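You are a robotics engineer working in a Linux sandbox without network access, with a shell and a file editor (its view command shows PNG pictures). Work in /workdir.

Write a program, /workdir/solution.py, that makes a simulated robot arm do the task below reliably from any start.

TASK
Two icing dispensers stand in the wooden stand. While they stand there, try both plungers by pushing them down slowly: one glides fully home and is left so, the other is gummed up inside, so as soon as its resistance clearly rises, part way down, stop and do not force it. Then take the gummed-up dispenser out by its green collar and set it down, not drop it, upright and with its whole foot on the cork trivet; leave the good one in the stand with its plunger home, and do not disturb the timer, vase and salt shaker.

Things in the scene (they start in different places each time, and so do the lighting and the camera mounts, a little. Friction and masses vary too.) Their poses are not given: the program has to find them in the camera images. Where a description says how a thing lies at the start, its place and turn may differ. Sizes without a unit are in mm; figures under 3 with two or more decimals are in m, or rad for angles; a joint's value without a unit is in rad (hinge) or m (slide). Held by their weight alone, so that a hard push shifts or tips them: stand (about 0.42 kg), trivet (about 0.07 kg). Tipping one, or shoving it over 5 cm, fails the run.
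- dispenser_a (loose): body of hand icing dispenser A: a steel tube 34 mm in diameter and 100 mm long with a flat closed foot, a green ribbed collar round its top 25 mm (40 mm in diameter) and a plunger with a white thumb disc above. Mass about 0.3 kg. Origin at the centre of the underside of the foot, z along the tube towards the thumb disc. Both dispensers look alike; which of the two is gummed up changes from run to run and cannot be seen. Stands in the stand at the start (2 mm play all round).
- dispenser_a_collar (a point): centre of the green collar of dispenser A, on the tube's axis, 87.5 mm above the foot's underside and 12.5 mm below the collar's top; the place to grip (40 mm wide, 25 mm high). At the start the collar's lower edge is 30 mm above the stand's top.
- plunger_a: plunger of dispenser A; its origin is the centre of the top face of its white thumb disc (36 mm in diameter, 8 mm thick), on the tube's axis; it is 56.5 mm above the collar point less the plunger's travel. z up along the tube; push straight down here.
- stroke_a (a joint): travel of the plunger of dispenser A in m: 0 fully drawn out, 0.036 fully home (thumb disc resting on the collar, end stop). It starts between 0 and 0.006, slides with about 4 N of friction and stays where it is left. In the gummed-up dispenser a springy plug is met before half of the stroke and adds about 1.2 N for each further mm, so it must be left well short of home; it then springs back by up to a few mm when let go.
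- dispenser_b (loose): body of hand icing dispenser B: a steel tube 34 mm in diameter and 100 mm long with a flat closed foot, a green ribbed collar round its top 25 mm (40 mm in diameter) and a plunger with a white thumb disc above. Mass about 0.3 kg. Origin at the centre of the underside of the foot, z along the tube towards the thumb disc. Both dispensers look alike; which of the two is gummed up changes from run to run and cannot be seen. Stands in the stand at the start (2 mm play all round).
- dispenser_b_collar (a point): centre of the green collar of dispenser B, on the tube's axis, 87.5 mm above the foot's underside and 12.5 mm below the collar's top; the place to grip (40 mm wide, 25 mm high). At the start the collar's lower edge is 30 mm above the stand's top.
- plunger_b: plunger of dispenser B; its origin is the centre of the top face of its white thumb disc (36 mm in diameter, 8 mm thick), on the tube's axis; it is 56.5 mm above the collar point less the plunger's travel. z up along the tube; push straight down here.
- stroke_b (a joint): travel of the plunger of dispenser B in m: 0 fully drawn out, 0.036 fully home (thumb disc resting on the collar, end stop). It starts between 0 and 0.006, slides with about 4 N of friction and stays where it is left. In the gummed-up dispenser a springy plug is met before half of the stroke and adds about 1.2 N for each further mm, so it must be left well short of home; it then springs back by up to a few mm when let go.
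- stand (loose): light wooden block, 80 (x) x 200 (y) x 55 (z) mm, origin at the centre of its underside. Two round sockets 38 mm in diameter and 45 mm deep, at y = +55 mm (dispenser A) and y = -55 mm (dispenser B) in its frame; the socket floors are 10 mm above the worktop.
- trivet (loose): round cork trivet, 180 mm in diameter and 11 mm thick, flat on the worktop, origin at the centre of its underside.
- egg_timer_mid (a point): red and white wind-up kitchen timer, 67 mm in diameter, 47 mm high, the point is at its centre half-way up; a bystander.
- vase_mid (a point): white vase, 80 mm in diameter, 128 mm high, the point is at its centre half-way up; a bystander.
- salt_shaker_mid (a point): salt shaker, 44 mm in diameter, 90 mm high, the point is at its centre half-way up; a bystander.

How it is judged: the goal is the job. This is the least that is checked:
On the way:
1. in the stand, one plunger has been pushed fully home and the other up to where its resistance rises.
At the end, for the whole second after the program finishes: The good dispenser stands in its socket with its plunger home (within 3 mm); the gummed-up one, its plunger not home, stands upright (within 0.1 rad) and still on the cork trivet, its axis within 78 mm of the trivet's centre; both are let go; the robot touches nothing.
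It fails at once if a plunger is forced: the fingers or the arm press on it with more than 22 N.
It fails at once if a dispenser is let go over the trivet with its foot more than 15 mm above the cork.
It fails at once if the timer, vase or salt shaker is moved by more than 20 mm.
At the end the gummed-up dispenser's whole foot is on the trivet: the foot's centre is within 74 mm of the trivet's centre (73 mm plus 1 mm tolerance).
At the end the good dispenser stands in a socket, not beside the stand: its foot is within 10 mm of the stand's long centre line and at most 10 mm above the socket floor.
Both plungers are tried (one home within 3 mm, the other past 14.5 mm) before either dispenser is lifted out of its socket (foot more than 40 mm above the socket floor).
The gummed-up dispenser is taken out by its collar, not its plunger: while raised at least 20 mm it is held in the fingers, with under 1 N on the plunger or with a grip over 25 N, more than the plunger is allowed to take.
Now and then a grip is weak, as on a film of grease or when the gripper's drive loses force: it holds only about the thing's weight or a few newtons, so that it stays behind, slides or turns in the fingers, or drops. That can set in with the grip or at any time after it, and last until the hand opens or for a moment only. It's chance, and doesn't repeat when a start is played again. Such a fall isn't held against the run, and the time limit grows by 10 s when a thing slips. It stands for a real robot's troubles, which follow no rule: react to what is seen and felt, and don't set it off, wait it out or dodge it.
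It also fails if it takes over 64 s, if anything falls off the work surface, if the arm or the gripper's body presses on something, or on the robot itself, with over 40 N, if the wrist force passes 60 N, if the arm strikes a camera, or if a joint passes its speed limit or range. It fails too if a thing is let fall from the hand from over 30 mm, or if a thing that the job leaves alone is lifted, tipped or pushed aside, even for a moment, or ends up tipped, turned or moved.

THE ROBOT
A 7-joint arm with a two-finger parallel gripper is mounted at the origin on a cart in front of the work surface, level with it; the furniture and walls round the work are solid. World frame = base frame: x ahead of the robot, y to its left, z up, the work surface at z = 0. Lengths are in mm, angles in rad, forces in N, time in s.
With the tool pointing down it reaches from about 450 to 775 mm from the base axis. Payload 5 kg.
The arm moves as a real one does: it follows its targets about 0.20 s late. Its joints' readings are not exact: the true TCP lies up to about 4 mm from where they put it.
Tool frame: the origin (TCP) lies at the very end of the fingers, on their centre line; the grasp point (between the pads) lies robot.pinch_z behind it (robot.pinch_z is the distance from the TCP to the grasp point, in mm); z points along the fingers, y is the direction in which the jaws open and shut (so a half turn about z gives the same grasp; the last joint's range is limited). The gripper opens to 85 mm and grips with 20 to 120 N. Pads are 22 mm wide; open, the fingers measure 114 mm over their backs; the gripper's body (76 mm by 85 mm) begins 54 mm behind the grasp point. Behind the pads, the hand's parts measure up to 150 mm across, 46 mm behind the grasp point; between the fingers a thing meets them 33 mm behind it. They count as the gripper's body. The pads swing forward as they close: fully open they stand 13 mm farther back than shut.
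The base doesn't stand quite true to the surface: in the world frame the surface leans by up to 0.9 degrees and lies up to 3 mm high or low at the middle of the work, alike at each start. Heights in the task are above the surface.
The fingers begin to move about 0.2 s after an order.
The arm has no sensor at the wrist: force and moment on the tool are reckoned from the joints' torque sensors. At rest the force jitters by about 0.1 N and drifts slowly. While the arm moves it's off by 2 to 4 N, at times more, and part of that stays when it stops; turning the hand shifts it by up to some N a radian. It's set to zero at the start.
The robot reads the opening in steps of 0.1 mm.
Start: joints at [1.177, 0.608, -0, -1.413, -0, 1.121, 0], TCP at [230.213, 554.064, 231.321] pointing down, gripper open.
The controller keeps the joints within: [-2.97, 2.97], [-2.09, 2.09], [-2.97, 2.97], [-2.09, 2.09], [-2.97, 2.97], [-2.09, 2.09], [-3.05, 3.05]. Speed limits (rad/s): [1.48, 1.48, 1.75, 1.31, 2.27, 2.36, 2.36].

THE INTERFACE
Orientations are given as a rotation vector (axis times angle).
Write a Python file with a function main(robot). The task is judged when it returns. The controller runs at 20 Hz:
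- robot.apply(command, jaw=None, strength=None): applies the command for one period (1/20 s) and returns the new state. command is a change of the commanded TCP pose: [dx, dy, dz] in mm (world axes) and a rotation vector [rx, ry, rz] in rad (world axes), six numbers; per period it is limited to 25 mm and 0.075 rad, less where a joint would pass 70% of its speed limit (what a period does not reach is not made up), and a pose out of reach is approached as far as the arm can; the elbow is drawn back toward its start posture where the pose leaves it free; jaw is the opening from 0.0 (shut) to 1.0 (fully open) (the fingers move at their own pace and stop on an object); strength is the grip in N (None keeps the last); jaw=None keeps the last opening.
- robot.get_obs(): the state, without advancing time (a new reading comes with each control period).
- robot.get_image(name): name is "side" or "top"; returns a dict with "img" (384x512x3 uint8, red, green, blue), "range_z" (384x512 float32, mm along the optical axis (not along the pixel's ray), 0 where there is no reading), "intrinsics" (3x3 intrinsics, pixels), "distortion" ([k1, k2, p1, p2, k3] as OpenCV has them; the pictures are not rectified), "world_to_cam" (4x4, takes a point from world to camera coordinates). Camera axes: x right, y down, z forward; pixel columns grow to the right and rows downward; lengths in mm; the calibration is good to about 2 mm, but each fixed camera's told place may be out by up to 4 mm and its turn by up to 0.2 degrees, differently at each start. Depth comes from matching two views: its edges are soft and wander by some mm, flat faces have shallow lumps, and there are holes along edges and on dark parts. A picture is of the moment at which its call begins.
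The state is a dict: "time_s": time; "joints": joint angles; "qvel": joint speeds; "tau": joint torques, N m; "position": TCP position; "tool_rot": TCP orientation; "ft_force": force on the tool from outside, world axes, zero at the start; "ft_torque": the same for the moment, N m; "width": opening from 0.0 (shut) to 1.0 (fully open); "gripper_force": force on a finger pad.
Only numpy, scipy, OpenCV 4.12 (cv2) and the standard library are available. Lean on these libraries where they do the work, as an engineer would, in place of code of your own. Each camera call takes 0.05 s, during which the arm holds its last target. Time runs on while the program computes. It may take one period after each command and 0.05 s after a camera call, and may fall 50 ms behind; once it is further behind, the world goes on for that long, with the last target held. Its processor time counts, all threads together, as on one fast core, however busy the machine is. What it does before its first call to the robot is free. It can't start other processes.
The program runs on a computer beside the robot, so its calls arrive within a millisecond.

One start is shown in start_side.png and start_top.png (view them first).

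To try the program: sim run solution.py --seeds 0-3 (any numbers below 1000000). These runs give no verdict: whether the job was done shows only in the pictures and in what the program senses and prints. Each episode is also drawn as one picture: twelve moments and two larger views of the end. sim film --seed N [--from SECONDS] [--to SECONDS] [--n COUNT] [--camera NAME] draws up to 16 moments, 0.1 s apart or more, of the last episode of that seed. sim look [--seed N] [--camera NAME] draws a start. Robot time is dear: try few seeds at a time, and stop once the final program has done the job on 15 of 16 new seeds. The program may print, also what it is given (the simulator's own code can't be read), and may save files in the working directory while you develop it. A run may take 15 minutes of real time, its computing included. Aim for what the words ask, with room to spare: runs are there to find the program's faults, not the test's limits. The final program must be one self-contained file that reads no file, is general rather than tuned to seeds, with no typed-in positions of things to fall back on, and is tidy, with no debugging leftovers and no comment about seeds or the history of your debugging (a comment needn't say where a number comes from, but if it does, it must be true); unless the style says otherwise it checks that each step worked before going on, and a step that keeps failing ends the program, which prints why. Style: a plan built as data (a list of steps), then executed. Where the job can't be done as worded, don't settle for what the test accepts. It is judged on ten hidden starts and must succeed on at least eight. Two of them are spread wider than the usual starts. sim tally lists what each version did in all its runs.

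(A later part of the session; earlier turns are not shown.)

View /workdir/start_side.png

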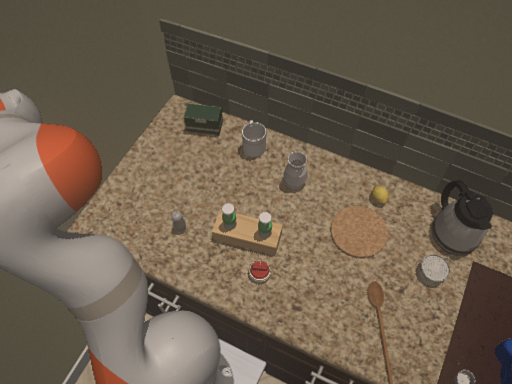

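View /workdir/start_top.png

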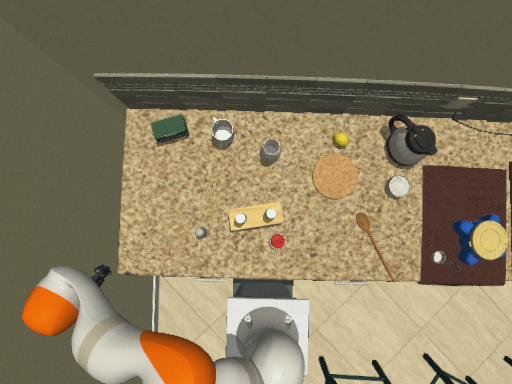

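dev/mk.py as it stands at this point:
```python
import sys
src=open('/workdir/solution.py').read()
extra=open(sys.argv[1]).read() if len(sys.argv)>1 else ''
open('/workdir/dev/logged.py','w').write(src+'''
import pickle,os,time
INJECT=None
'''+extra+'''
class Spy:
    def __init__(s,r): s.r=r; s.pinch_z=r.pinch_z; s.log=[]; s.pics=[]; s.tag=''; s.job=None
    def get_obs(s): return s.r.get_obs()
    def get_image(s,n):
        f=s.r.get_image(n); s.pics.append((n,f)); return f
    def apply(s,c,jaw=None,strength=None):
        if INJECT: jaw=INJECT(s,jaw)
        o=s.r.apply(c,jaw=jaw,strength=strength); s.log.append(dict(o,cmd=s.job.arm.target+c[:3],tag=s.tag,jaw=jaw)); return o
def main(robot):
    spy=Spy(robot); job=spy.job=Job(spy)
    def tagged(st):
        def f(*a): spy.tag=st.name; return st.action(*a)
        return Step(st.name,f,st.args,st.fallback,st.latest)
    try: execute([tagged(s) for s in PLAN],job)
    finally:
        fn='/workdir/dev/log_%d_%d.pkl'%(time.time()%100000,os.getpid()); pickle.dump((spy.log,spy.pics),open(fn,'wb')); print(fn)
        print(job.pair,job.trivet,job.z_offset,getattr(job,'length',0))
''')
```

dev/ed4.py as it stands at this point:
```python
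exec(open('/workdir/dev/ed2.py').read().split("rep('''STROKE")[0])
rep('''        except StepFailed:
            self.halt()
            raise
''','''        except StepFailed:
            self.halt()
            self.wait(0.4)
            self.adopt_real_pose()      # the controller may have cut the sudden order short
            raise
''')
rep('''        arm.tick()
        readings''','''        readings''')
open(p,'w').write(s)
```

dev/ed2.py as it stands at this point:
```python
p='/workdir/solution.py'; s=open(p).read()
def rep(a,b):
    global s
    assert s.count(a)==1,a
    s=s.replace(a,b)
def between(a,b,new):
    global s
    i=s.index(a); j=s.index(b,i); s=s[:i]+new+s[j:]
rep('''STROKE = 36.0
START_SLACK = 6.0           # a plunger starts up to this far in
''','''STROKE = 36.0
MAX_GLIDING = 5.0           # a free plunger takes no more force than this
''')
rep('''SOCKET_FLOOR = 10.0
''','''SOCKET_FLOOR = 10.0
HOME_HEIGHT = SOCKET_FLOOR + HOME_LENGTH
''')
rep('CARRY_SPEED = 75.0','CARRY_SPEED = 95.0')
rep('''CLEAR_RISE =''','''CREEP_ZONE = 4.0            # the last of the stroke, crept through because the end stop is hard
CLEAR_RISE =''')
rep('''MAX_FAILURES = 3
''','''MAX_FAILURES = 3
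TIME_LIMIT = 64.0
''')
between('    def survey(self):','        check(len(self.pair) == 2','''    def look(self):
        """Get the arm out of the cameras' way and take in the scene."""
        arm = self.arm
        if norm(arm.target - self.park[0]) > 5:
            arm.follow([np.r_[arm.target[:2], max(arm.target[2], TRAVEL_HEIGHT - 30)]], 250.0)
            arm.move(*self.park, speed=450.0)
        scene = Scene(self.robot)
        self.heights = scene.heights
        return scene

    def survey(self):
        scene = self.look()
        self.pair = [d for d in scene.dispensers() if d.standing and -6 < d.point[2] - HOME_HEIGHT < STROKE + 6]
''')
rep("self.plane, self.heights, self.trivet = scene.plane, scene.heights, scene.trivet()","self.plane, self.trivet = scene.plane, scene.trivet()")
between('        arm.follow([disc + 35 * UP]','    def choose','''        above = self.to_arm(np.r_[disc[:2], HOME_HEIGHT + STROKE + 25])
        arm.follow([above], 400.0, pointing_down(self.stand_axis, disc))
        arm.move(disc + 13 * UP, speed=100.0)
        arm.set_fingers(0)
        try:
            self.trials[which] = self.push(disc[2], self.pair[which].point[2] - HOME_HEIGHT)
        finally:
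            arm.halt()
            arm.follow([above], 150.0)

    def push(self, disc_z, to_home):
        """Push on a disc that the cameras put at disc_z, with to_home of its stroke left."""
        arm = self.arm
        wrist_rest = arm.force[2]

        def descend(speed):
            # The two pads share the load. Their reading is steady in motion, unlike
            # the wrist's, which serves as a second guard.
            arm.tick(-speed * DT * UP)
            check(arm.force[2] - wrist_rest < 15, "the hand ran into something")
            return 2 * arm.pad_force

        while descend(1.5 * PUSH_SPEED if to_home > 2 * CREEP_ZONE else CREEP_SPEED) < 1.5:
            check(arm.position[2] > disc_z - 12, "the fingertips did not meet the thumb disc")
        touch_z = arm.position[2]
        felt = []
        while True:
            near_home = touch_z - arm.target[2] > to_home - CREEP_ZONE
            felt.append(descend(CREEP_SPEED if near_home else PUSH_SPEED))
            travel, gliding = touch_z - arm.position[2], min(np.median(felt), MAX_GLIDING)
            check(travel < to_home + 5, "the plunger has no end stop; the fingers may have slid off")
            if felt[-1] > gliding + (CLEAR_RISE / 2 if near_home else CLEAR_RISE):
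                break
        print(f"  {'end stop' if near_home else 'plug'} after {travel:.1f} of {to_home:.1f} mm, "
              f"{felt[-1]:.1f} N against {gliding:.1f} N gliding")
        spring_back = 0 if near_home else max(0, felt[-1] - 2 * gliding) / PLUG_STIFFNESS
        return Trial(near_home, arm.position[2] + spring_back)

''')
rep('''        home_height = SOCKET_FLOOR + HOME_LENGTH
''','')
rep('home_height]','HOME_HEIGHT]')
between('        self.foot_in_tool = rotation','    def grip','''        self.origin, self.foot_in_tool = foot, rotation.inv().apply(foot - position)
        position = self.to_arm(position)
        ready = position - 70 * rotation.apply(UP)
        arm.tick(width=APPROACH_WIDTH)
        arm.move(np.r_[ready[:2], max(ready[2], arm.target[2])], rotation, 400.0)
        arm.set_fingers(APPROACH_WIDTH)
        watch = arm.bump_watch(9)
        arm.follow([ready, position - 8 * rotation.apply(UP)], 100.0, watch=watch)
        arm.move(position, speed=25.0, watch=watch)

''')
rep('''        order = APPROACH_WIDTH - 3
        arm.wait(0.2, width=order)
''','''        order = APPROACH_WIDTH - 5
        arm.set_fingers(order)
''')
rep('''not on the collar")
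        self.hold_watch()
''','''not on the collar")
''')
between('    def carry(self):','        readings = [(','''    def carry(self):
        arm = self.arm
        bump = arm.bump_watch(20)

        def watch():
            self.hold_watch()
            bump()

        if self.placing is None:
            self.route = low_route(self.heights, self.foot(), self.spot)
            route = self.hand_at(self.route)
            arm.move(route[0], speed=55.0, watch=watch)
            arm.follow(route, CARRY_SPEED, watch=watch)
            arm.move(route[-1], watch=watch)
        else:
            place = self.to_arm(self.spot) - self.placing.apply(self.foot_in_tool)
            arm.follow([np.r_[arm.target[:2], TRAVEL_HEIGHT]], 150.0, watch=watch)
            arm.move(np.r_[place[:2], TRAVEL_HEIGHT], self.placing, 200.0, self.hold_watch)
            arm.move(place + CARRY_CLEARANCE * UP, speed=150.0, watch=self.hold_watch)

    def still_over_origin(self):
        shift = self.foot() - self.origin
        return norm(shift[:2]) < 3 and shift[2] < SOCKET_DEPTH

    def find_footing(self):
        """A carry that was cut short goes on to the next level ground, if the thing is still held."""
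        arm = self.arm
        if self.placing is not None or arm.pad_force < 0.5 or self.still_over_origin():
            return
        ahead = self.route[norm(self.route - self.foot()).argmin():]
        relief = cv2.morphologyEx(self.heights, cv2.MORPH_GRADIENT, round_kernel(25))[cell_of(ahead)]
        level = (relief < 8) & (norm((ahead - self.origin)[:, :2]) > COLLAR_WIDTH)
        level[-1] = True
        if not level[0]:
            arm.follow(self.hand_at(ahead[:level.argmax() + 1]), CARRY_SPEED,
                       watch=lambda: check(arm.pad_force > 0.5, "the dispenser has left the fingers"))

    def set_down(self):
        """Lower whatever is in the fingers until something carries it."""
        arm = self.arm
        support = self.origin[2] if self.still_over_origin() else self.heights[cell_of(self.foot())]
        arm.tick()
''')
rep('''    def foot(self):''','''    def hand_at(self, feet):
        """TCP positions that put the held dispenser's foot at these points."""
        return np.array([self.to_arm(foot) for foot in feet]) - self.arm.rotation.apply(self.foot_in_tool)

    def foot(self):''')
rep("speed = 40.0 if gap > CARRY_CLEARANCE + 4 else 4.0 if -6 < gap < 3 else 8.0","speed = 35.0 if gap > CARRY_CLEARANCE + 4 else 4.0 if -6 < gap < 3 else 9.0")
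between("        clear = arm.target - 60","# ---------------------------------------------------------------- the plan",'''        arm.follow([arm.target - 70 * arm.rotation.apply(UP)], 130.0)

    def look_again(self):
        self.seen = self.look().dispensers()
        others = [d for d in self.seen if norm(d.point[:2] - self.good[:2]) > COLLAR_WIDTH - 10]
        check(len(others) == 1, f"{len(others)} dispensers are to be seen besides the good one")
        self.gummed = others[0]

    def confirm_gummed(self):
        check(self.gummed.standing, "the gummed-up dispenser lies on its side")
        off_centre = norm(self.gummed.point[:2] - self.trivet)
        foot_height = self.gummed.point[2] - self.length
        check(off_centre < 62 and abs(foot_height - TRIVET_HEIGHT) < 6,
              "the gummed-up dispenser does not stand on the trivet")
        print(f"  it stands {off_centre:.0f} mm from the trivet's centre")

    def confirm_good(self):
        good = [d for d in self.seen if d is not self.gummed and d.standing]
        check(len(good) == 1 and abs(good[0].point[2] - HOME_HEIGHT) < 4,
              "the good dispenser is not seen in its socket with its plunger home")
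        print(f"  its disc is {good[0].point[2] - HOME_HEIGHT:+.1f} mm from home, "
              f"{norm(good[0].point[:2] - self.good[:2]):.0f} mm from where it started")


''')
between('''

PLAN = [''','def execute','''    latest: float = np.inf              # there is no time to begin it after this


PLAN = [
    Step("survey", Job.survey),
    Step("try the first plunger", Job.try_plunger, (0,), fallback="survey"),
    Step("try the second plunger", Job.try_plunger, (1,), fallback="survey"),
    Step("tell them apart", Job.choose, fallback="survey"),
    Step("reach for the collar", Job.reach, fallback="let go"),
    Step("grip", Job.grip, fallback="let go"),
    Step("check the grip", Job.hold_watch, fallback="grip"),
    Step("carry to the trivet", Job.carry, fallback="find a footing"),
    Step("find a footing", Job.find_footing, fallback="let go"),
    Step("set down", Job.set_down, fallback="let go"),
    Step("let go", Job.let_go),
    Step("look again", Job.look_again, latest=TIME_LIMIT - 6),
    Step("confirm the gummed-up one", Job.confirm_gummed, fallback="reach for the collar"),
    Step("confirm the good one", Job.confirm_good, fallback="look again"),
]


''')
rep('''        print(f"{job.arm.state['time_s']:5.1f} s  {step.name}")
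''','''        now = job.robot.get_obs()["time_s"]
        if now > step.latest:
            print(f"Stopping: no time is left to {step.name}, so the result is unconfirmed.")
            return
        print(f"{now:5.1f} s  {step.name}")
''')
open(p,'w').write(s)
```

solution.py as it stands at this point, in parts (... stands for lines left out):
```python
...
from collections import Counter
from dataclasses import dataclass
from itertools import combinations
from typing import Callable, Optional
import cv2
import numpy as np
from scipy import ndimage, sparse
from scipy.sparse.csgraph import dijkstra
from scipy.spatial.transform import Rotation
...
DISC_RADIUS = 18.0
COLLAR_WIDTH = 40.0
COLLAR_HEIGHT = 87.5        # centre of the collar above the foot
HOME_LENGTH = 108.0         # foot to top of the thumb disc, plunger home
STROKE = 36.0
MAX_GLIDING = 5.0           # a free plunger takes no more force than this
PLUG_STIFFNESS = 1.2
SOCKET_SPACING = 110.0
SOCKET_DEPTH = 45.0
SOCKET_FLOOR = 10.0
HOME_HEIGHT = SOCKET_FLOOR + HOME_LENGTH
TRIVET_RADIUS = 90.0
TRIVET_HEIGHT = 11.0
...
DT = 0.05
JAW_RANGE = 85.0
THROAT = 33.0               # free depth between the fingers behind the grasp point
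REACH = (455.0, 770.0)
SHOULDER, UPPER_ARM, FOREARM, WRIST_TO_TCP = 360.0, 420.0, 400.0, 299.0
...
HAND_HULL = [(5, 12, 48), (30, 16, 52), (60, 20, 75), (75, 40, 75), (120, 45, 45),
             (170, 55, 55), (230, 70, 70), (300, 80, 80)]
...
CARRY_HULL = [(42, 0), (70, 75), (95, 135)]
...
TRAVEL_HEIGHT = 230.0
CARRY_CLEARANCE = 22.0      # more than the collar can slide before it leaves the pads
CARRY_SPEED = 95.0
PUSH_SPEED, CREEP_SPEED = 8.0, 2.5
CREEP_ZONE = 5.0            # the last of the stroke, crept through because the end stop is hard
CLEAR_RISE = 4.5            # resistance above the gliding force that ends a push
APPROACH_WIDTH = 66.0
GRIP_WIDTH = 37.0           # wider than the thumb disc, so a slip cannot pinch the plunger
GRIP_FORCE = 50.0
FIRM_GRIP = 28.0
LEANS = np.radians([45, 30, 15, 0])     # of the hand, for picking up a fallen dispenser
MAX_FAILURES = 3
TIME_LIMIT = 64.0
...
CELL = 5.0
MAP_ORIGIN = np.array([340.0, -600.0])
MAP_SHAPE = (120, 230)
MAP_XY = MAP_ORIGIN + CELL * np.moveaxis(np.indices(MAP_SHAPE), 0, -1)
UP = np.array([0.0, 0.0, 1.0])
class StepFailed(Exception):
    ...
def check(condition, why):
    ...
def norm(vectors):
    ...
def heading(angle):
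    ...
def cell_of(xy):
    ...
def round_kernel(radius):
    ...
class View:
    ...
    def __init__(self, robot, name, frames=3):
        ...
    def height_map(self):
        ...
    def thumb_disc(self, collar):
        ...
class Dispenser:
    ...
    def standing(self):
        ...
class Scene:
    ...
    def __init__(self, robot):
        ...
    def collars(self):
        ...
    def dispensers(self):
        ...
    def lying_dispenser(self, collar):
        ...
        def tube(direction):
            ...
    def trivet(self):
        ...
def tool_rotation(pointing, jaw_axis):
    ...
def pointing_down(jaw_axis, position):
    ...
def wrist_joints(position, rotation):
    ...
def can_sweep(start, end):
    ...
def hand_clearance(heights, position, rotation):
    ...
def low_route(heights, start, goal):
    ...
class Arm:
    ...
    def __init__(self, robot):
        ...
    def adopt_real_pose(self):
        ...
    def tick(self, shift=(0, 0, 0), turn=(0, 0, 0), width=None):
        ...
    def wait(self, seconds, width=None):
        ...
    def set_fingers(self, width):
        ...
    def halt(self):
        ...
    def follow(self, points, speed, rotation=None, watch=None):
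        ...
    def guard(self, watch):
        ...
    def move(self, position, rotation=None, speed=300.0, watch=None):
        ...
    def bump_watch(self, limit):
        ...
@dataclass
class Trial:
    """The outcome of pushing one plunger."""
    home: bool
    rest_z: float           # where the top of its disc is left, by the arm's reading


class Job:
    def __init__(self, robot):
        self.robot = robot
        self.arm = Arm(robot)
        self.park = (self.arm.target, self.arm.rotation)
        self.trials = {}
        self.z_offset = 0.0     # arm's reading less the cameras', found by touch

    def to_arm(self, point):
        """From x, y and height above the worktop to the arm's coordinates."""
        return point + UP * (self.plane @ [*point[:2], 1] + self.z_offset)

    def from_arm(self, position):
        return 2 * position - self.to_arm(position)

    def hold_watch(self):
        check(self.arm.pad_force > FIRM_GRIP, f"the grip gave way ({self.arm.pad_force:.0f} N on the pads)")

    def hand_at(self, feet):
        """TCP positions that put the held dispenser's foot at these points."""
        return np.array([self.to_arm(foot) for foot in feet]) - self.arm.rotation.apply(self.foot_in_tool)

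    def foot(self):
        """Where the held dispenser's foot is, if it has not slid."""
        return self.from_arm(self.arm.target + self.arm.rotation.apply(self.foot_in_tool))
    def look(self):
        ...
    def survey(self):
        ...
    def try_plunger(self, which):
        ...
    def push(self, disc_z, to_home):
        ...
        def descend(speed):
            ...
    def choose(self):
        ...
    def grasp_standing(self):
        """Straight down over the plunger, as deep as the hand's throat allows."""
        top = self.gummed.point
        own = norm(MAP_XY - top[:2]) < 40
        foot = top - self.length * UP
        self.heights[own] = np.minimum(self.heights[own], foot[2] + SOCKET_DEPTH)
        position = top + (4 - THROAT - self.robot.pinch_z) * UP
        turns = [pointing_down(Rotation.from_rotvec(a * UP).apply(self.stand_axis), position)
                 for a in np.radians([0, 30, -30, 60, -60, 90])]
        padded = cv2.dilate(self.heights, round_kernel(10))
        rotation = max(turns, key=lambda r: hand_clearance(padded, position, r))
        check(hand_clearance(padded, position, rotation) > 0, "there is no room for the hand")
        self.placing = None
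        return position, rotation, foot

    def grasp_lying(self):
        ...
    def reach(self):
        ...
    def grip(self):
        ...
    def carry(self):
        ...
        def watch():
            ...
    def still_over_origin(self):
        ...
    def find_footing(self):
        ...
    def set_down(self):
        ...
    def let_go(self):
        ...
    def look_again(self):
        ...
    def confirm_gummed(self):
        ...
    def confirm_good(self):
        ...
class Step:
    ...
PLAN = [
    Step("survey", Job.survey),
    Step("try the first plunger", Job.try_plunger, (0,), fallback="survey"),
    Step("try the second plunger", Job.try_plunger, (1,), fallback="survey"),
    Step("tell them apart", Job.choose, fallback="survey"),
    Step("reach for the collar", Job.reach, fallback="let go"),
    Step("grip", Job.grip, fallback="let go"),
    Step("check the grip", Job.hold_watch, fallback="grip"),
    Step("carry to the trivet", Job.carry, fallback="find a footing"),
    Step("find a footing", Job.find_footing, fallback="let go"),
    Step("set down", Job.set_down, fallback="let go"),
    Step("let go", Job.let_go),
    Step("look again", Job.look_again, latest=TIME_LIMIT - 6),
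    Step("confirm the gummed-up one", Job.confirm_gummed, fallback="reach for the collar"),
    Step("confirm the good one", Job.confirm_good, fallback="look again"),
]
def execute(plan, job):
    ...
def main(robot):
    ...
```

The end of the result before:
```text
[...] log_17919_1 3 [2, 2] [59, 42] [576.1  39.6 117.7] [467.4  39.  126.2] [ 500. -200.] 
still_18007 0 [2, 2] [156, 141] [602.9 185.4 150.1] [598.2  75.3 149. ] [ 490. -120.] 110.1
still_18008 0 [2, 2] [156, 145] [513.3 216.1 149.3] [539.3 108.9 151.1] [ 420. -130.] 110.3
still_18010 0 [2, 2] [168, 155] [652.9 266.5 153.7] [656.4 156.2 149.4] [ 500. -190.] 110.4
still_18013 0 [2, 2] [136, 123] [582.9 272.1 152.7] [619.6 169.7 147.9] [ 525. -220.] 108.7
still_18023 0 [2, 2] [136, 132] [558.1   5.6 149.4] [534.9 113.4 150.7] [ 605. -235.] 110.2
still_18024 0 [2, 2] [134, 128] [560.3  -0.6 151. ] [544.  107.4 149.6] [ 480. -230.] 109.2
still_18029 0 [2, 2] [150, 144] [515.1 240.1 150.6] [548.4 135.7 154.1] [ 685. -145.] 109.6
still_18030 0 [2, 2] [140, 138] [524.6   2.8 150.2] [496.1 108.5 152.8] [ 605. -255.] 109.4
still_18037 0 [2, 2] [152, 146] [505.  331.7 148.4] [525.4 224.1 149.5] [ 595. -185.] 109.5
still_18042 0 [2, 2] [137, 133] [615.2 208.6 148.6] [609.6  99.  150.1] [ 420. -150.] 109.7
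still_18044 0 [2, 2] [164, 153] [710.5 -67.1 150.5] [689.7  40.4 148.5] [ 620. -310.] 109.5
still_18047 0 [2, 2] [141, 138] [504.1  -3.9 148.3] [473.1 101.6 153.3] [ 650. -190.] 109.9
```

```bash
cd /workdir; cat > dev/ed6.py <<'E'
exec(open('/workdir/dev/ed2.py').read().split("rep('''STROKE")[0])
between('''class Job:''','    def to_arm','''class Job:
    """The actions of the plan and what they have found out so far."""

    def __init__(self, robot):
        self.robot = robot
        self.arm = Arm(robot)
        self.park = (self.arm.target, self.arm.rotation)
        self.plane = self.heights = None            # the worktop and what is on it
        self.z_offset = 0.0                         # arm's reading less the cameras', found by touch
        self.pair = self.stand_axis = None          # the dispensers as they stood at the start
        self.trivet = self.spot = None              # its centre, and where on it the foot goes
        self.trials = {}
        self.good = self.gummed = self.seen = None
        self.length = None                          # of the gummed-up one, foot to top of the disc
        self.origin = self.foot_in_tool = None      # its foot when it was gripped
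        self.placing = None                         # hand's rotation that rights it, if it lay
        self.route = self.released_at = None

''')
rep('''        self.heights[own] = np.minimum(self.heights[own], foot[2] + SOCKET_DEPTH)
''','''        in_socket = foot[2] < SOCKET_DEPTH and any(norm((d.point - top)[:2]) < 25 for d in self.pair)
        self.heights[own] = np.minimum(self.heights[own], foot[2] + (SOCKET_DEPTH if in_socket else 0))
''')
rep('''            arm.follow(self.hand_at(ahead[:level.argmax() + 1]), CARRY_SPEED,
                       watch=lambda: check(arm.pad_force > 0.5, "the dispenser has left the fingers"))
''','''            bump = arm.bump_watch(12)

            def watch():
                check(arm.pad_force > 0.5, "the dispenser has left the fingers")
                bump()

            arm.follow(self.hand_at(ahead[:level.argmax() + 1]), CARRY_SPEED, watch=watch)
''')
rep('Job.find_footing, fallback="let go"','Job.find_footing, fallback="set down"')
s=s.replace('hold_watch','check_grip')
open(p,'w').write(s)
E
python3 dev/ed6.py
F='^ *[0-9.]* s  \(survey\|tell\|try\|check\)'
python3 dev/mk.py dev/inj_drop.py; sim run dev/logged.py --seeds 7 | grep -v "$F"
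python3 dev/mk.py dev/inj_slip.py; sim run dev/logged.py --seeds 10 | grep -v "$F"
```

```text
seed 7: ran (57.0 s, 0.05 s of it while the program computed)
  peaks (forces smoothed over 0.04 s; joint_speed as a share of its limit): {'wrist_N': 9.91, 'joint_speed': 0.7}
  printed:
      plug after 14.8 of 32.9 mm, 8.2 N against 3.6 N gliding
      end stop after 32.9 of 34.3 mm, 5.9 N against 3.6 N gliding
     16.1 s  reach for the collar
     18.9 s  grip
     21.2 s  carry to the trivet
      failed: the grip gave way (0 N on the pads)
     24.1 s  find a footing
     24.1 s  set down
     24.2 s  let go
     25.4 s  look again
     28.9 s  confirm the gummed-up one
      failed: the gummed-up dispenser lies on its side
     28.9 s  reach for the collar
     34.7 s  grip
     37.1 s  carry to the trivet
     43.3 s  find a footing
     43.3 s  set down
     47.2 s  let go
     48.5 s  look again
     55.6 s  confirm the gummed-up one
      it stands 4 mm from the trivet's centre
     55.6 s  confirm the good one
      its disc is +1.5 mm from home, 0 mm from where it started
    Done.
    /workdir/dev/log_18271_1809.pkl
    [Dispenser(point=array([644.88364463, 143.61853609, 150.89266875]), axis=array([0., 0., 1.])), Dispenser(point=array([611.43215164,  38.48506852, 152.2873819 ]), axis=array([0., 0., 1.]))] [ 535. -130.] -2.370080992663631 126.55602092324631
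seed 7 drawn, picture: /workdir/pics/film_27_7.png
1 run
seed 10: ran (52.75 s)
  peaks (forces smoothed over 0.04 s; joint_speed as a share of its limit): {'wrist_N': 14.01, 'joint_speed': 0.65}
  printed:
      plug after 16.1 of 34.8 mm, 8.2 N against 3.6 N gliding
      end stop after 33.9 of 34.3 mm, 6.6 N against 3.6 N gliding
     16.4 s  reach for the collar
     19.3 s  grip
      centring the hand by +2.6 mm
     22.1 s  carry to the trivet
      failed: the grip gave way (0 N on the pads)
     26.9 s  find a footing
     26.9 s  set down
     26.9 s  let go
     28.2 s  look again
     31.6 s  confirm the gummed-up one
      failed: the gummed-up dispenser does not stand on the trivet
     31.6 s  reach for the collar
     36.5 s  grip
      centring the hand by +4.5 mm
     39.2 s  carry to the trivet
     43.3 s  find a footing
     43.3 s  set down
     46.6 s  let go
     48.0 s  look again
     51.5 s  confirm the gummed-up one
      it stands 6 mm from the trivet's centre
     51.5 s  confirm the good one
      its disc is -0.4 mm from home, 0 mm from where it started
    Done.
    /workdir/dev/log_18380_1830.pkl
    [Dispenser(point=array([594.96462911, 147.2973928 , 152.75529698]), axis=array([0., 0., 1.])), Dispenser(point=array([576.05372904,  39.47349539, 152.25935224]), axis=array([0., 0., 1.]))] [ 500. -200.] -2.8158838799032964 126.41956794015556
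seed 10 drawn, picture: /workdir/pics/film_28_10.png
1 run
```

View /workdir/pics/film_27_7.png

```bash
cd /workdir; cat solution.py | sed -n 1,75p; sed -n '/^class Job/,$p' solution.py; awk 'length>115{print FILENAME": "FNR": "length}' solution.py; cd dev; python3 - <<'E'
import pickle,numpy as np
np.set_printoptions(precision=2,suppress=True,linewidth=170)
log=pickle.load(open('log_18271_1809.pkl','rb'))[0]
for l in [l for l in log if 37<l['time_s']<56][::10]: print(round(l['time_s'],2),l['cmd'].round(),l['position'].round(),l['joints'])
E
```

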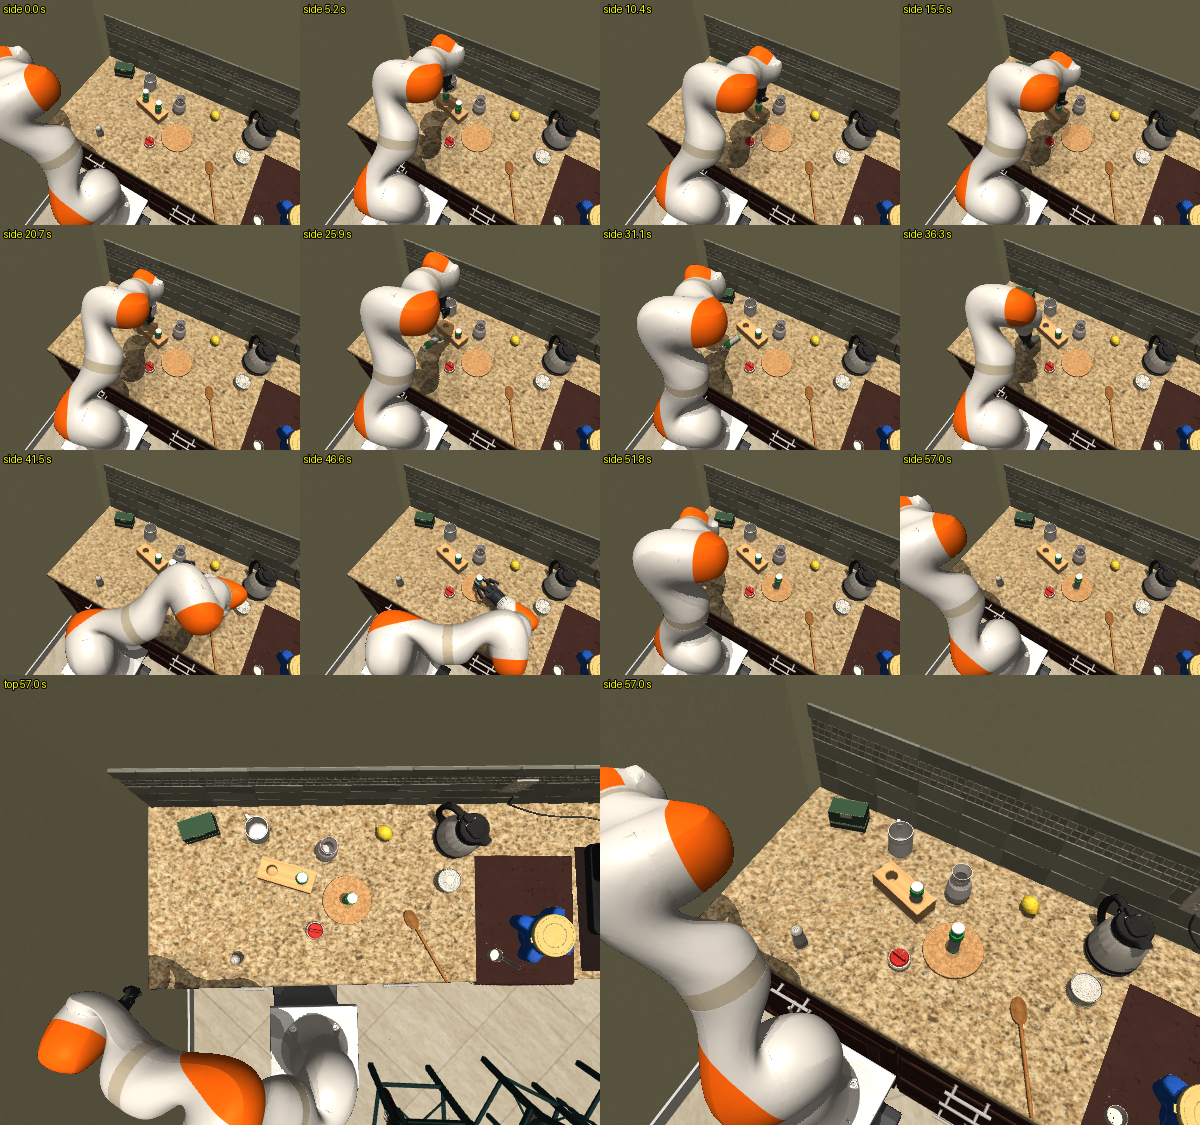

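```text
"""Try both icing dispensers' plungers, then move the gummed-up one to the trivet.

The cameras find the things; touch does the fine work, because the arm hides the
hand from both cameras while it works. Lengths in mm, forces in N, angles in rad.
"""
from collections import Counter
from dataclasses import dataclass
from itertools import combinations
from typing import Callable, Optional

import cv2
import numpy as np
from scipy import ndimage, sparse
from scipy.sparse.csgraph import dijkstra
from scipy.spatial.transform import Rotation

# The things
DISC_RADIUS = 18.0
COLLAR_WIDTH = 40.0
COLLAR_HEIGHT = 87.5        # centre of the collar above the foot
HOME_LENGTH = 108.0         # foot to top of the thumb disc, plunger home
STROKE = 36.0
MAX_GLIDING = 5.0           # a free plunger takes no more force than this
PLUG_STIFFNESS = 1.2
SOCKET_SPACING = 110.0
SOCKET_DEPTH = 45.0
SOCKET_FLOOR = 10.0
HOME_HEIGHT = SOCKET_FLOOR + HOME_LENGTH
TRIVET_RADIUS = 90.0
TRIVET_HEIGHT = 11.0

# The robot
DT = 0.05
JAW_RANGE = 85.0
THROAT = 33.0               # free depth between the fingers behind the grasp point
REACH = (455.0, 770.0)
SHOULDER, UPPER_ARM, FOREARM, WRIST_TO_TCP = 360.0, 420.0, 400.0, 299.0
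# The open hand as boxes: distance behind the TCP, half sizes along tool x and y.
HAND_HULL = [(5, 12, 48), (30, 16, 52), (60, 20, 75), (75, 40, 75), (120, 45, 45),
             (170, 55, 55), (230, 70, 70), (300, 80, 80)]
# Hand and hanging dispenser as discs: radius with margin, height above the foot.
CARRY_HULL = [(42, 0), (70, 75), (95, 135)]

# How the job is done
TRAVEL_HEIGHT = 230.0
CARRY_CLEARANCE = 22.0      # more than the collar can slide before it leaves the pads
CARRY_SPEED = 95.0
PUSH_SPEED, CREEP_SPEED = 8.0, 2.5
CREEP_ZONE = 5.0            # the last of the stroke, crept through because the end stop is hard
CLEAR_RISE = 4.5            # resistance above the gliding force that ends a push
APPROACH_WIDTH = 66.0
GRIP_WIDTH = 37.0           # wider than the thumb disc, so a slip cannot pinch the plunger
GRIP_FORCE = 50.0
FIRM_GRIP = 28.0
LEANS = np.radians([45, 30, 15, 0])     # of the hand, for picking up a fallen dispenser
MAX_FAILURES = 3
TIME_LIMIT = 64.0

# Height map of the space in front of the robot
CELL = 5.0
MAP_ORIGIN = np.array([340.0, -600.0])
MAP_SHAPE = (120, 230)
MAP_XY = MAP_ORIGIN + CELL * np.moveaxis(np.indices(MAP_SHAPE), 0, -1)

UP = np.array([0.0, 0.0, 1.0])


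class StepFailed(Exception):
    """A step did not have the effect it should have; the message says why."""


def check(condition, why):
    if not condition:
        raise StepFailed(why)

class Job:
    """The actions of the plan and what they have found out so far."""

    def __init__(self, robot):
        self.robot = robot
        self.arm = Arm(robot)
        self.park = (self.arm.target, self.arm.rotation)
        self.plane = self.heights = None            # the worktop and what is on it
        self.z_offset = 0.0                         # arm's reading less the cameras', found by touch
        self.pair = self.stand_axis = None          # the dispensers as they stood at the start
        self.trivet = self.spot = None              # its centre, and where on it the foot goes
        self.trials = {}
        self.good = self.gummed = self.seen = None
        self.length = None                          # of the gummed-up one, foot to top of the disc
        self.origin = self.foot_in_tool = None      # its foot when it was gripped
        self.placing = None                         # hand's rotation that rights it, if it lay
        self.route = self.released_at = None

    def to_arm(self, point):
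        """From x, y and height above the worktop to the arm's coordinates."""
        return point + UP * (self.plane @ [*point[:2], 1] + self.z_offset)

    def from_arm(self, position):
        return 2 * position - self.to_arm(position)

    def check_grip(self):
        check(self.arm.pad_force > FIRM_GRIP, f"the grip gave way ({self.arm.pad_force:.0f} N on the pads)")

    def hand_at(self, feet):
        """TCP positions that put the held dispenser's foot at these points."""
        return np.array([self.to_arm(foot) for foot in feet]) - self.arm.rotation.apply(self.foot_in_tool)

    def foot(self):
        """Where the held dispenser's foot is, if it has not slid."""
        return self.from_arm(self.arm.target + self.arm.rotation.apply(self.foot_in_tool))

    def look(self):
        """Get the arm out of the cameras' way and take in the scene."""
        arm = self.arm
        if norm(arm.target - self.park[0]) > 5:
            arm.follow([np.r_[arm.target[:2], max(arm.target[2], TRAVEL_HEIGHT - 30)]], 250.0)
            arm.move(*self.park, speed=450.0)
        scene = Scene(self.robot)
        self.heights = scene.heights
        return scene

    def survey(self):
        scene = self.look()
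        standing = [d for d in scene.dispensers() if d.standing and -6 < d.point[2] - HOME_HEIGHT < STROKE + 6]
        pairs = [(a, b) for a, b in combinations(standing, 2)
                 if abs(norm((a.point - b.point)[:2]) - SOCKET_SPACING) < 15]
        check(pairs, f"no two of the {len(standing)} dispensers seen are a socket's spacing apart")
        self.pair = sorted(pairs[0], key=lambda d: norm(d.point[:2] - self.arm.position[:2]))
        between = np.r_[(self.pair[1].point - self.pair[0].point)[:2], 0]
        self.stand_axis = between / norm(between)
        self.plane, self.trivet = scene.plane, scene.trivet()
        radius = norm(self.trivet)
        inward = np.clip(np.clip(radius, REACH[0] + 15, REACH[1] - 15) - radius, -45, 45)
        self.spot = np.r_[self.trivet * (1 + inward / radius), TRIVET_HEIGHT]

    def try_plunger(self, which):
        """Push slowly with the shut fingertips until the resistance rises."""
        arm = self.arm
        disc = self.to_arm(self.pair[which].point)
        arm.tick(width=0)
        above = self.to_arm(np.r_[disc[:2], HOME_HEIGHT + STROKE + 25])
        arm.follow([above], 400.0, pointing_down(self.stand_axis, disc))
        arm.move(disc + 13 * UP, speed=100.0)
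        arm.set_fingers(0)
        try:
            self.trials[which] = self.push(disc[2], self.pair[which].point[2] - HOME_HEIGHT)
        finally:
            arm.halt()
            arm.follow([above], 150.0)

    def push(self, disc_z, to_home):
        """Push on a disc that the cameras put at disc_z, with to_home of its stroke left."""
        arm = self.arm
        wrist_rest = arm.force[2]

        def descend(speed):
            # The two pads share the load. Their reading is steady in motion, unlike
            # the wrist's, which serves as a second guard.
            arm.tick(-speed * DT * UP)
            check(arm.force[2] - wrist_rest < 15, "the hand ran into something")
            return 2 * arm.pad_force

        while descend(1.5 * PUSH_SPEED if to_home > 2 * CREEP_ZONE else CREEP_SPEED) < 1.5:
            check(arm.position[2] > disc_z - 12, "the fingertips did not meet the thumb disc")
        touch_z = arm.position[2]
        felt = []
        while True:
            near_home = touch_z - arm.target[2] > to_home - CREEP_ZONE
            felt.append(descend(CREEP_SPEED if near_home else PUSH_SPEED))
            travel, gliding = touch_z - arm.position[2], min(np.median(felt), MAX_GLIDING)
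            check(travel < to_home + 5, "the plunger has no end stop; the fingers may have slid off")
            if felt[-1] > gliding + (CLEAR_RISE / 2 if near_home else CLEAR_RISE):
                break
        print(f"  {'end stop' if near_home else 'plug'} after {travel:.1f} of {to_home:.1f} mm, "
              f"{felt[-1]:.1f} N against {gliding:.1f} N gliding")
        spring_back = 0 if near_home else max(0, felt[-1] - 2 * gliding) / PLUG_STIFFNESS
        return Trial(near_home, arm.position[2] + spring_back)

    def choose(self):
        check(self.trials[0].home != self.trials[1].home, "both plungers feel alike")
        good = 0 if self.trials[0].home else 1
        self.good = self.pair[good].point
        self.z_offset += self.trials[good].rest_z - self.to_arm(np.r_[self.good[:2], HOME_HEIGHT])[2]
        top = self.from_arm(np.r_[self.pair[1 - good].point[:2], self.trials[1 - good].rest_z])
        self.length = top[2] - SOCKET_FLOOR
        self.gummed = Dispenser(top, UP)

    def grasp_standing(self):
        """Straight down over the plunger, as deep as the hand's throat allows."""
        top = self.gummed.point
        own = norm(MAP_XY - top[:2]) < 40
        foot = top - self.length * UP
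        in_socket = foot[2] < SOCKET_DEPTH and any(norm((d.point - top)[:2]) < 25 for d in self.pair)
        self.heights[own] = np.minimum(self.heights[own], foot[2] + (SOCKET_DEPTH if in_socket else 0))
        position = top + (4 - THROAT - self.robot.pinch_z) * UP
        turns = [pointing_down(Rotation.from_rotvec(a * UP).apply(self.stand_axis), position)
                 for a in np.radians([0, 30, -30, 60, -60, 90])]
        padded = cv2.dilate(self.heights, round_kernel(10))
        rotation = max(turns, key=lambda r: hand_clearance(padded, position, r))
        check(hand_clearance(padded, position, rotation) > 0, "there is no room for the hand")
        self.placing = None
        return position, rotation, foot

    def grasp_lying(self):
        """Lean in from the plunger's end, so that a quarter turn leaves the hand above it."""
        collar, axis = self.gummed.point, self.gummed.axis
        along = np.clip((MAP_XY - collar[:2]) @ axis[:2], -COLLAR_HEIGHT, self.length - COLLAR_HEIGHT)
        own = norm(MAP_XY - collar[:2] - along[..., None] * axis[:2]) < 28
        self.heights[own] = np.minimum(self.heights[own], collar[2] - COLLAR_WIDTH / 2)
        padded = cv2.dilate(self.heights, round_kernel(5))
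        foot = collar - COLLAR_HEIGHT * axis
        across = np.cross(axis, UP)
        raise_up = Rotation.from_rotvec(np.pi / 2 * across)
        options = []
        for lean in LEANS:
            pointing = -np.sin(lean) * axis - np.cos(lean) * UP
            position = collar + 6 * axis + (self.robot.pinch_z - 7) * pointing
            aloft = np.r_[position[:2], TRAVEL_HEIGHT]
            for rotation in (tool_rotation(pointing, across), tool_rotation(pointing, -across)):
                if not (can_sweep(self.park, (aloft, rotation)) and can_sweep((aloft, rotation), (position, rotation))):
                    continue
                room = hand_clearance(padded, position + 10 * UP, rotation)
                for yaw in np.radians(np.arange(-180, 180, 30)):
                    turn = Rotation.from_rotvec(yaw * UP) * raise_up
                    place, placing = self.spot + turn.apply(position - foot), turn * rotation
                    if (wrist_joints(place, placing) is not None
                            and can_sweep((aloft, rotation), (np.r_[place[:2], TRAVEL_HEIGHT], placing))):
                        least = min(room, hand_clearance(padded, place, placing), 10)
                        options.append((least - abs(yaw) + 4 * lean, least, position, rotation, placing))
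        check(options, "the fallen dispenser lies where the arm cannot right it")
        _, least, position, rotation, self.placing = max(options, key=lambda option: option[0])
        check(least > 0, "there is no room for the hand beside the fallen dispenser")
        return position, rotation, foot

    def reach(self):
        arm = self.arm
        position, rotation, foot = self.grasp_standing() if self.gummed.standing else self.grasp_lying()
        self.origin, self.foot_in_tool = foot, rotation.inv().apply(foot - position)
        position = self.to_arm(position)
        ready = position - 70 * rotation.apply(UP)
        arm.tick(width=APPROACH_WIDTH)
        arm.move(np.r_[ready[:2], max(ready[2], arm.target[2])], rotation, 400.0)
        arm.set_fingers(APPROACH_WIDTH)
        watch = arm.bump_watch(9)
        arm.follow([ready, position - 8 * rotation.apply(UP)], 100.0, watch=watch)
        arm.move(position, speed=25.0, watch=watch)

    def grip(self):
        """Close slowly, centre the hand by the first pad to touch, then grip."""
        arm = self.arm
        jaw_axis = arm.rotation.apply([0, 1, 0])
        order = APPROACH_WIDTH - 5
        arm.set_fingers(order)
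        moments = [arm.moment]
        while arm.pad_force < 0.1 and order > GRIP_WIDTH:
            moments.append(arm.moment)
            order -= 0.75
            arm.tick(width=order)
        off_centre = (arm.width - COLLAR_WIDTH) / 2
        if off_centre > 1.5:
            # Which pad it is shows in the moment; the force is too small to tell.
            arm.wait(0.3)
            side = (arm.moment - np.mean(moments[-5:], axis=0)) @ arm.rotation.apply([-1, 0, 0])
            if abs(side) > 0.03:
                print(f"  centring the hand by {np.sign(side) * off_centre:+.1f} mm")
                arm.move(arm.target + np.sign(side) * off_centre * jaw_axis, speed=20.0)
                arm.wait(0.1)
        arm.wait(0.6, width=GRIP_WIDTH)
        check(abs(arm.width - COLLAR_WIDTH) < 2.8, f"the fingers closed to {arm.width:.1f} mm, not on the collar")

    def carry(self):
        arm = self.arm
        bump = arm.bump_watch(20)

        def watch():
            self.check_grip()
            bump()

        if self.placing is None:
            self.route = low_route(self.heights, self.foot(), self.spot)
            route = self.hand_at(self.route)
            arm.move(route[0], speed=55.0, watch=watch)
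            arm.follow(route, CARRY_SPEED, watch=watch)
            arm.move(route[-1], watch=watch)
        else:
            place = self.to_arm(self.spot) - self.placing.apply(self.foot_in_tool)
            arm.follow([np.r_[arm.target[:2], TRAVEL_HEIGHT]], 150.0, watch=watch)
            arm.move(np.r_[place[:2], TRAVEL_HEIGHT], self.placing, 200.0, self.check_grip)
            arm.move(place + CARRY_CLEARANCE * UP, speed=150.0, watch=self.check_grip)

    def still_over_origin(self):
        shift = self.foot() - self.origin
        return norm(shift[:2]) < 3 and shift[2] < SOCKET_DEPTH

    def find_footing(self):
        """A carry that was cut short goes on to the next level ground, if the thing is still held."""
        arm = self.arm
        if self.placing is not None or arm.pad_force < 0.5 or self.still_over_origin():
            return
        ahead = self.route[norm(self.route - self.foot()).argmin():]
        relief = cv2.morphologyEx(self.heights, cv2.MORPH_GRADIENT, round_kernel(25))[cell_of(ahead)]
        level = (relief < 8) & (norm((ahead - self.origin)[:, :2]) > COLLAR_WIDTH)
        level[-1] = True
        if not level[0]:
            bump = arm.bump_watch(12)

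            def watch():
                check(arm.pad_force > 0.5, "the dispenser has left the fingers")
                bump()

            arm.follow(self.hand_at(ahead[:level.argmax() + 1]), CARRY_SPEED, watch=watch)

    def set_down(self):
        """Lower whatever is in the fingers until something carries it."""
        arm = self.arm
        support = self.origin[2] if self.still_over_origin() else self.heights[cell_of(self.foot())]
        readings = [(arm.force[2], arm.pad_force)]
        while arm.pad_force > 0.5:
            # The wrist force wanders in motion, so a small rise needs the pads to confirm it.
            rise, pad_change = (arm.force[2], arm.pad_force) - np.median(readings[-30:], axis=0)
            if rise > 9 or (rise > 4 and abs(pad_change) > 0.2):
                break
            gap = self.foot()[2] - support
            check(self.foot()[2] > -10, "nothing was felt under the foot")
            readings.append((arm.force[2], arm.pad_force))
            speed = 35.0 if gap > CARRY_CLEARANCE + 4 else 4.0 if -6 < gap < 3 else 9.0
            arm.tick(-speed * DT * UP)
        arm.halt()

    def let_go(self):
        arm = self.arm
        arm.wait(0.2)
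        arm.set_fingers(APPROACH_WIDTH)
        self.released_at = arm.position
        arm.follow([arm.target - 70 * arm.rotation.apply(UP)], 130.0)

    def look_again(self):
        self.seen = self.look().dispensers()
        others = [d for d in self.seen if norm(d.point[:2] - self.good[:2]) > COLLAR_WIDTH - 10]
        check(others, "the gummed-up dispenser is not to be seen")
        self.gummed = min(others, key=lambda d: norm(d.point[:2] - self.released_at[:2]))

    def confirm_gummed(self):
        check(self.gummed.standing, "the gummed-up dispenser lies on its side")
        off_centre = norm(self.gummed.point[:2] - self.trivet)
        foot_height = self.gummed.point[2] - self.length
        check(off_centre < 62 and abs(foot_height - TRIVET_HEIGHT) < 6,
              "the gummed-up dispenser does not stand on the trivet")
        print(f"  it stands {off_centre:.0f} mm from the trivet's centre")

    def confirm_good(self):
        good = [d for d in self.seen if d.standing and norm(d.point[:2] - self.good[:2]) < COLLAR_WIDTH - 10]
        check(good and abs(good[0].point[2] - HOME_HEIGHT) < 4,
              "the good dispenser is not seen in its socket with its plunger home")
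        print(f"  its disc is {good[0].point[2] - HOME_HEIGHT:+.1f} mm from home, "
              f"{norm(good[0].point[:2] - self.good[:2]):.0f} mm from where it started")


# ---------------------------------------------------------------- the plan

@dataclass
class Step:
    name: str
    action: Callable
    args: tuple = ()
    fallback: Optional[str] = None      # where to go on after a failure; by default, try again
    latest: float = np.inf              # there is no time to begin it after this


PLAN = [
    Step("survey", Job.survey),
    Step("try the first plunger", Job.try_plunger, (0,), fallback="survey"),
    Step("try the second plunger", Job.try_plunger, (1,), fallback="survey"),
    Step("tell them apart", Job.choose, fallback="survey"),
    Step("reach for the collar", Job.reach, fallback="let go"),
    Step("grip", Job.grip, fallback="let go"),
    Step("check the grip", Job.check_grip, fallback="grip"),
    Step("carry to the trivet", Job.carry, fallback="find a footing"),
    Step("find a footing", Job.find_footing, fallback="set down"),
    Step("set down", Job.set_down, fallback="let go"),
    Step("let go", Job.let_go),
    Step("look again", Job.look_again, latest=TIME_LIMIT - 6),
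    Step("confirm the gummed-up one", Job.confirm_gummed, fallback="reach for the collar"),
    Step("confirm the good one", Job.confirm_good, fallback="look again"),
]


def execute(plan, job):
    names = [step.name for step in plan]
    failures = Counter()
    index = 0
    while index < len(plan):
        step = plan[index]
        now = job.robot.get_obs()["time_s"]
        if now > step.latest:
            print(f"Stopping: no time is left to {step.name}, so the result is unconfirmed.")
            return
        print(f"{now:5.1f} s  {step.name}")
        try:
            step.action(job, *step.args)
            index += 1
        except StepFailed as why:
            failures[step.name] += 1
            print(f"  failed: {why}")
            if failures[step.name] >= MAX_FAILURES:
                print(f"Giving up: '{step.name}' keeps failing: {why}")
                return
            index = names.index(step.fallback or step.name)
    print("Done.")


def main(robot):
    execute(PLAN, Job(robot))
solution.py: 528: 120
37.05 [484. 180.   7.] [484. 180.   7.] [ 0.34  0.82  0.03 -1.77 -0.04  0.55 -2.42]
37.55 [484. 180.  48.] [484. 180.  23.] [ 0.34  0.79  0.02 -1.77 -0.03  0.58 -2.43]
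38.05 [484. 180. 122.] [484. 180.  93.] [ 0.34  0.65  0.02 -1.77 -0.02  0.72 -2.43]
38.55 [484. 180. 197.] [485. 180. 167.] [ 0.34  0.52  0.02 -1.74 -0.01  0.87 -2.44]
39.05 [485. 177. 230.] [484. 180. 226.] [ 0.34  0.44  0.02 -1.7  -0.01  1.   -2.44]
39.55 [494. 124. 230.] [490. 145. 229.] [ 0.15  0.45  0.04 -1.69  0.2   1.06 -2.59]
40.05 [505.  67. 230.] [500.  89. 229.] [-0.15  0.54  0.07 -1.65  0.48  1.19 -2.75]
40.55 [515.  11. 230.] [511.  33. 229.] [-0.4   0.68  0.1  -1.58  0.68  1.36 -2.8 ]
41.05 [525. -46. 230.] [522. -23. 230.] [-0.62  0.84  0.15 -1.52  0.83  1.51 -2.74]
41.55 [ 536. -102.  230.] [532. -79. 230.] [-0.8   1.    0.22 -1.47  0.97  1.61 -2.62]
42.05 [ 539. -119.  230.] [ 539. -117.  230.] [-0.93  1.1   0.29 -1.47  1.05  1.63 -2.51]
42.55 [ 539. -119.  182.] [ 539. -119.  208.] [-0.96  1.15  0.34 -1.45  1.    1.59 -2.51]
43.05 [ 539. -119.  126.] [ 539. -119.  139.] [-0.98  1.3   0.36 -1.37  0.94  1.55 -2.55]
43.55 [ 539. -119.  124.] [ 539. -119.  125.] [-1.    1.34  0.4  -1.35  0.9   1.53 -2.54]
44.05 [ 539. -119.  119.] [ 539. -119.  121.] [-1.02  1.36  0.43 -1.34  0.87  1.51 -2.53]
44.55 [ 539. -119.  115.] [ 539. -119.  116.] [-1.03  1.38  0.45 -1.34  0.84  1.5  -2.52]
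45.05 [ 539. -119.  110.] [ 539. -119.  112.] [-1.04  1.39  0.47 -1.33  0.82  1.48 -2.52]
45.55 [ 539. -119.  107.] [ 539. -119.  107.] [-1.05  1.41  0.49 -1.32  0.81  1.48 -2.51]
46.05 [ 539. -119.  105.] [ 539. -119.  105.] [-1.06  1.41  0.5  -1.32  0.79  1.47 -2.5 ]
46.55 [ 539. -119.  103.] [ 539. -119.  103.] [-1.06  1.42  0.51 -1.32  0.78  1.46 -2.5 ]
47.05 [ 539. -119.  101.] [ 539. -119.  102.] [-1.07  1.43  0.52 -1.31  0.77  1.46 -2.5 ]
47.55 [ 539. -119.  102.] [ 539. -119.  102.] [-1.07  1.43  0.53 -1.31  0.76  1.46 -2.49]
48.05 [ 533. -137.  102.] [ 538. -122.  102.] [-1.08  1.43  0.53 -1.31  0.76  1.46 -2.49]
48.55 [ 516. -185.  102.] [ 521. -172.  102.] [-1.12  1.45  0.51 -1.22  0.72  1.56 -2.45]
49.05 [ 516. -185.  180.] [ 517. -185.  138.] [-1.15  1.39  0.53 -1.25  0.72  1.58 -2.42]
49.55 [ 511. -172.  201.] [ 516. -183.  198.] [-1.18  1.27  0.56 -1.33  0.75  1.58 -2.37]
50.05 [448.  -9. 207.] [ 487. -103.  205.] [-1.18  1.06  0.57 -1.66  0.76  1.33 -2.44]
50.55 [377. 175. 215.] [449.  34. 212.] [-1.07  0.72  0.64 -2.06  0.87  0.94 -2.41]
51.05 [305. 360. 223.] [449. 176. 222.] [-0.6   0.43  0.65 -2.09  0.78  0.67 -1.86]
51.55 [239. 531. 230.] [409. 289. 227.] [-0.08  0.32  0.52 -2.03  0.45  0.6  -1.16]
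52.05 [230. 554. 231.] [385. 350. 230.] [ 0.24  0.34  0.41 -1.92  0.22  0.66 -0.75]
52.55 [230. 554. 231.] [384. 352. 231.] [ 0.26  0.34  0.38 -1.92  0.23  0.67 -0.75]
53.05 [350. 397. 231.] [376. 364. 231.] [ 0.34  0.34  0.35 -1.91  0.2   0.68 -0.69]
53.55 [240. 542. 231.] [289. 481. 231.] [ 0.8   0.47  0.26 -1.67 -0.06  0.9  -0.13]
54.05 [230. 554. 231.] [244. 537. 231.] [ 1.    0.57  0.21 -1.48 -0.12  1.07  0.04]
54.55 [230. 554. 231.] [243. 538. 231.] [ 1.02  0.58  0.17 -1.48 -0.1   1.07  0.03]
55.05 [232. 552. 231.] [238. 545. 231.] [ 1.06  0.59  0.14 -1.45 -0.08  1.09  0.04]
```

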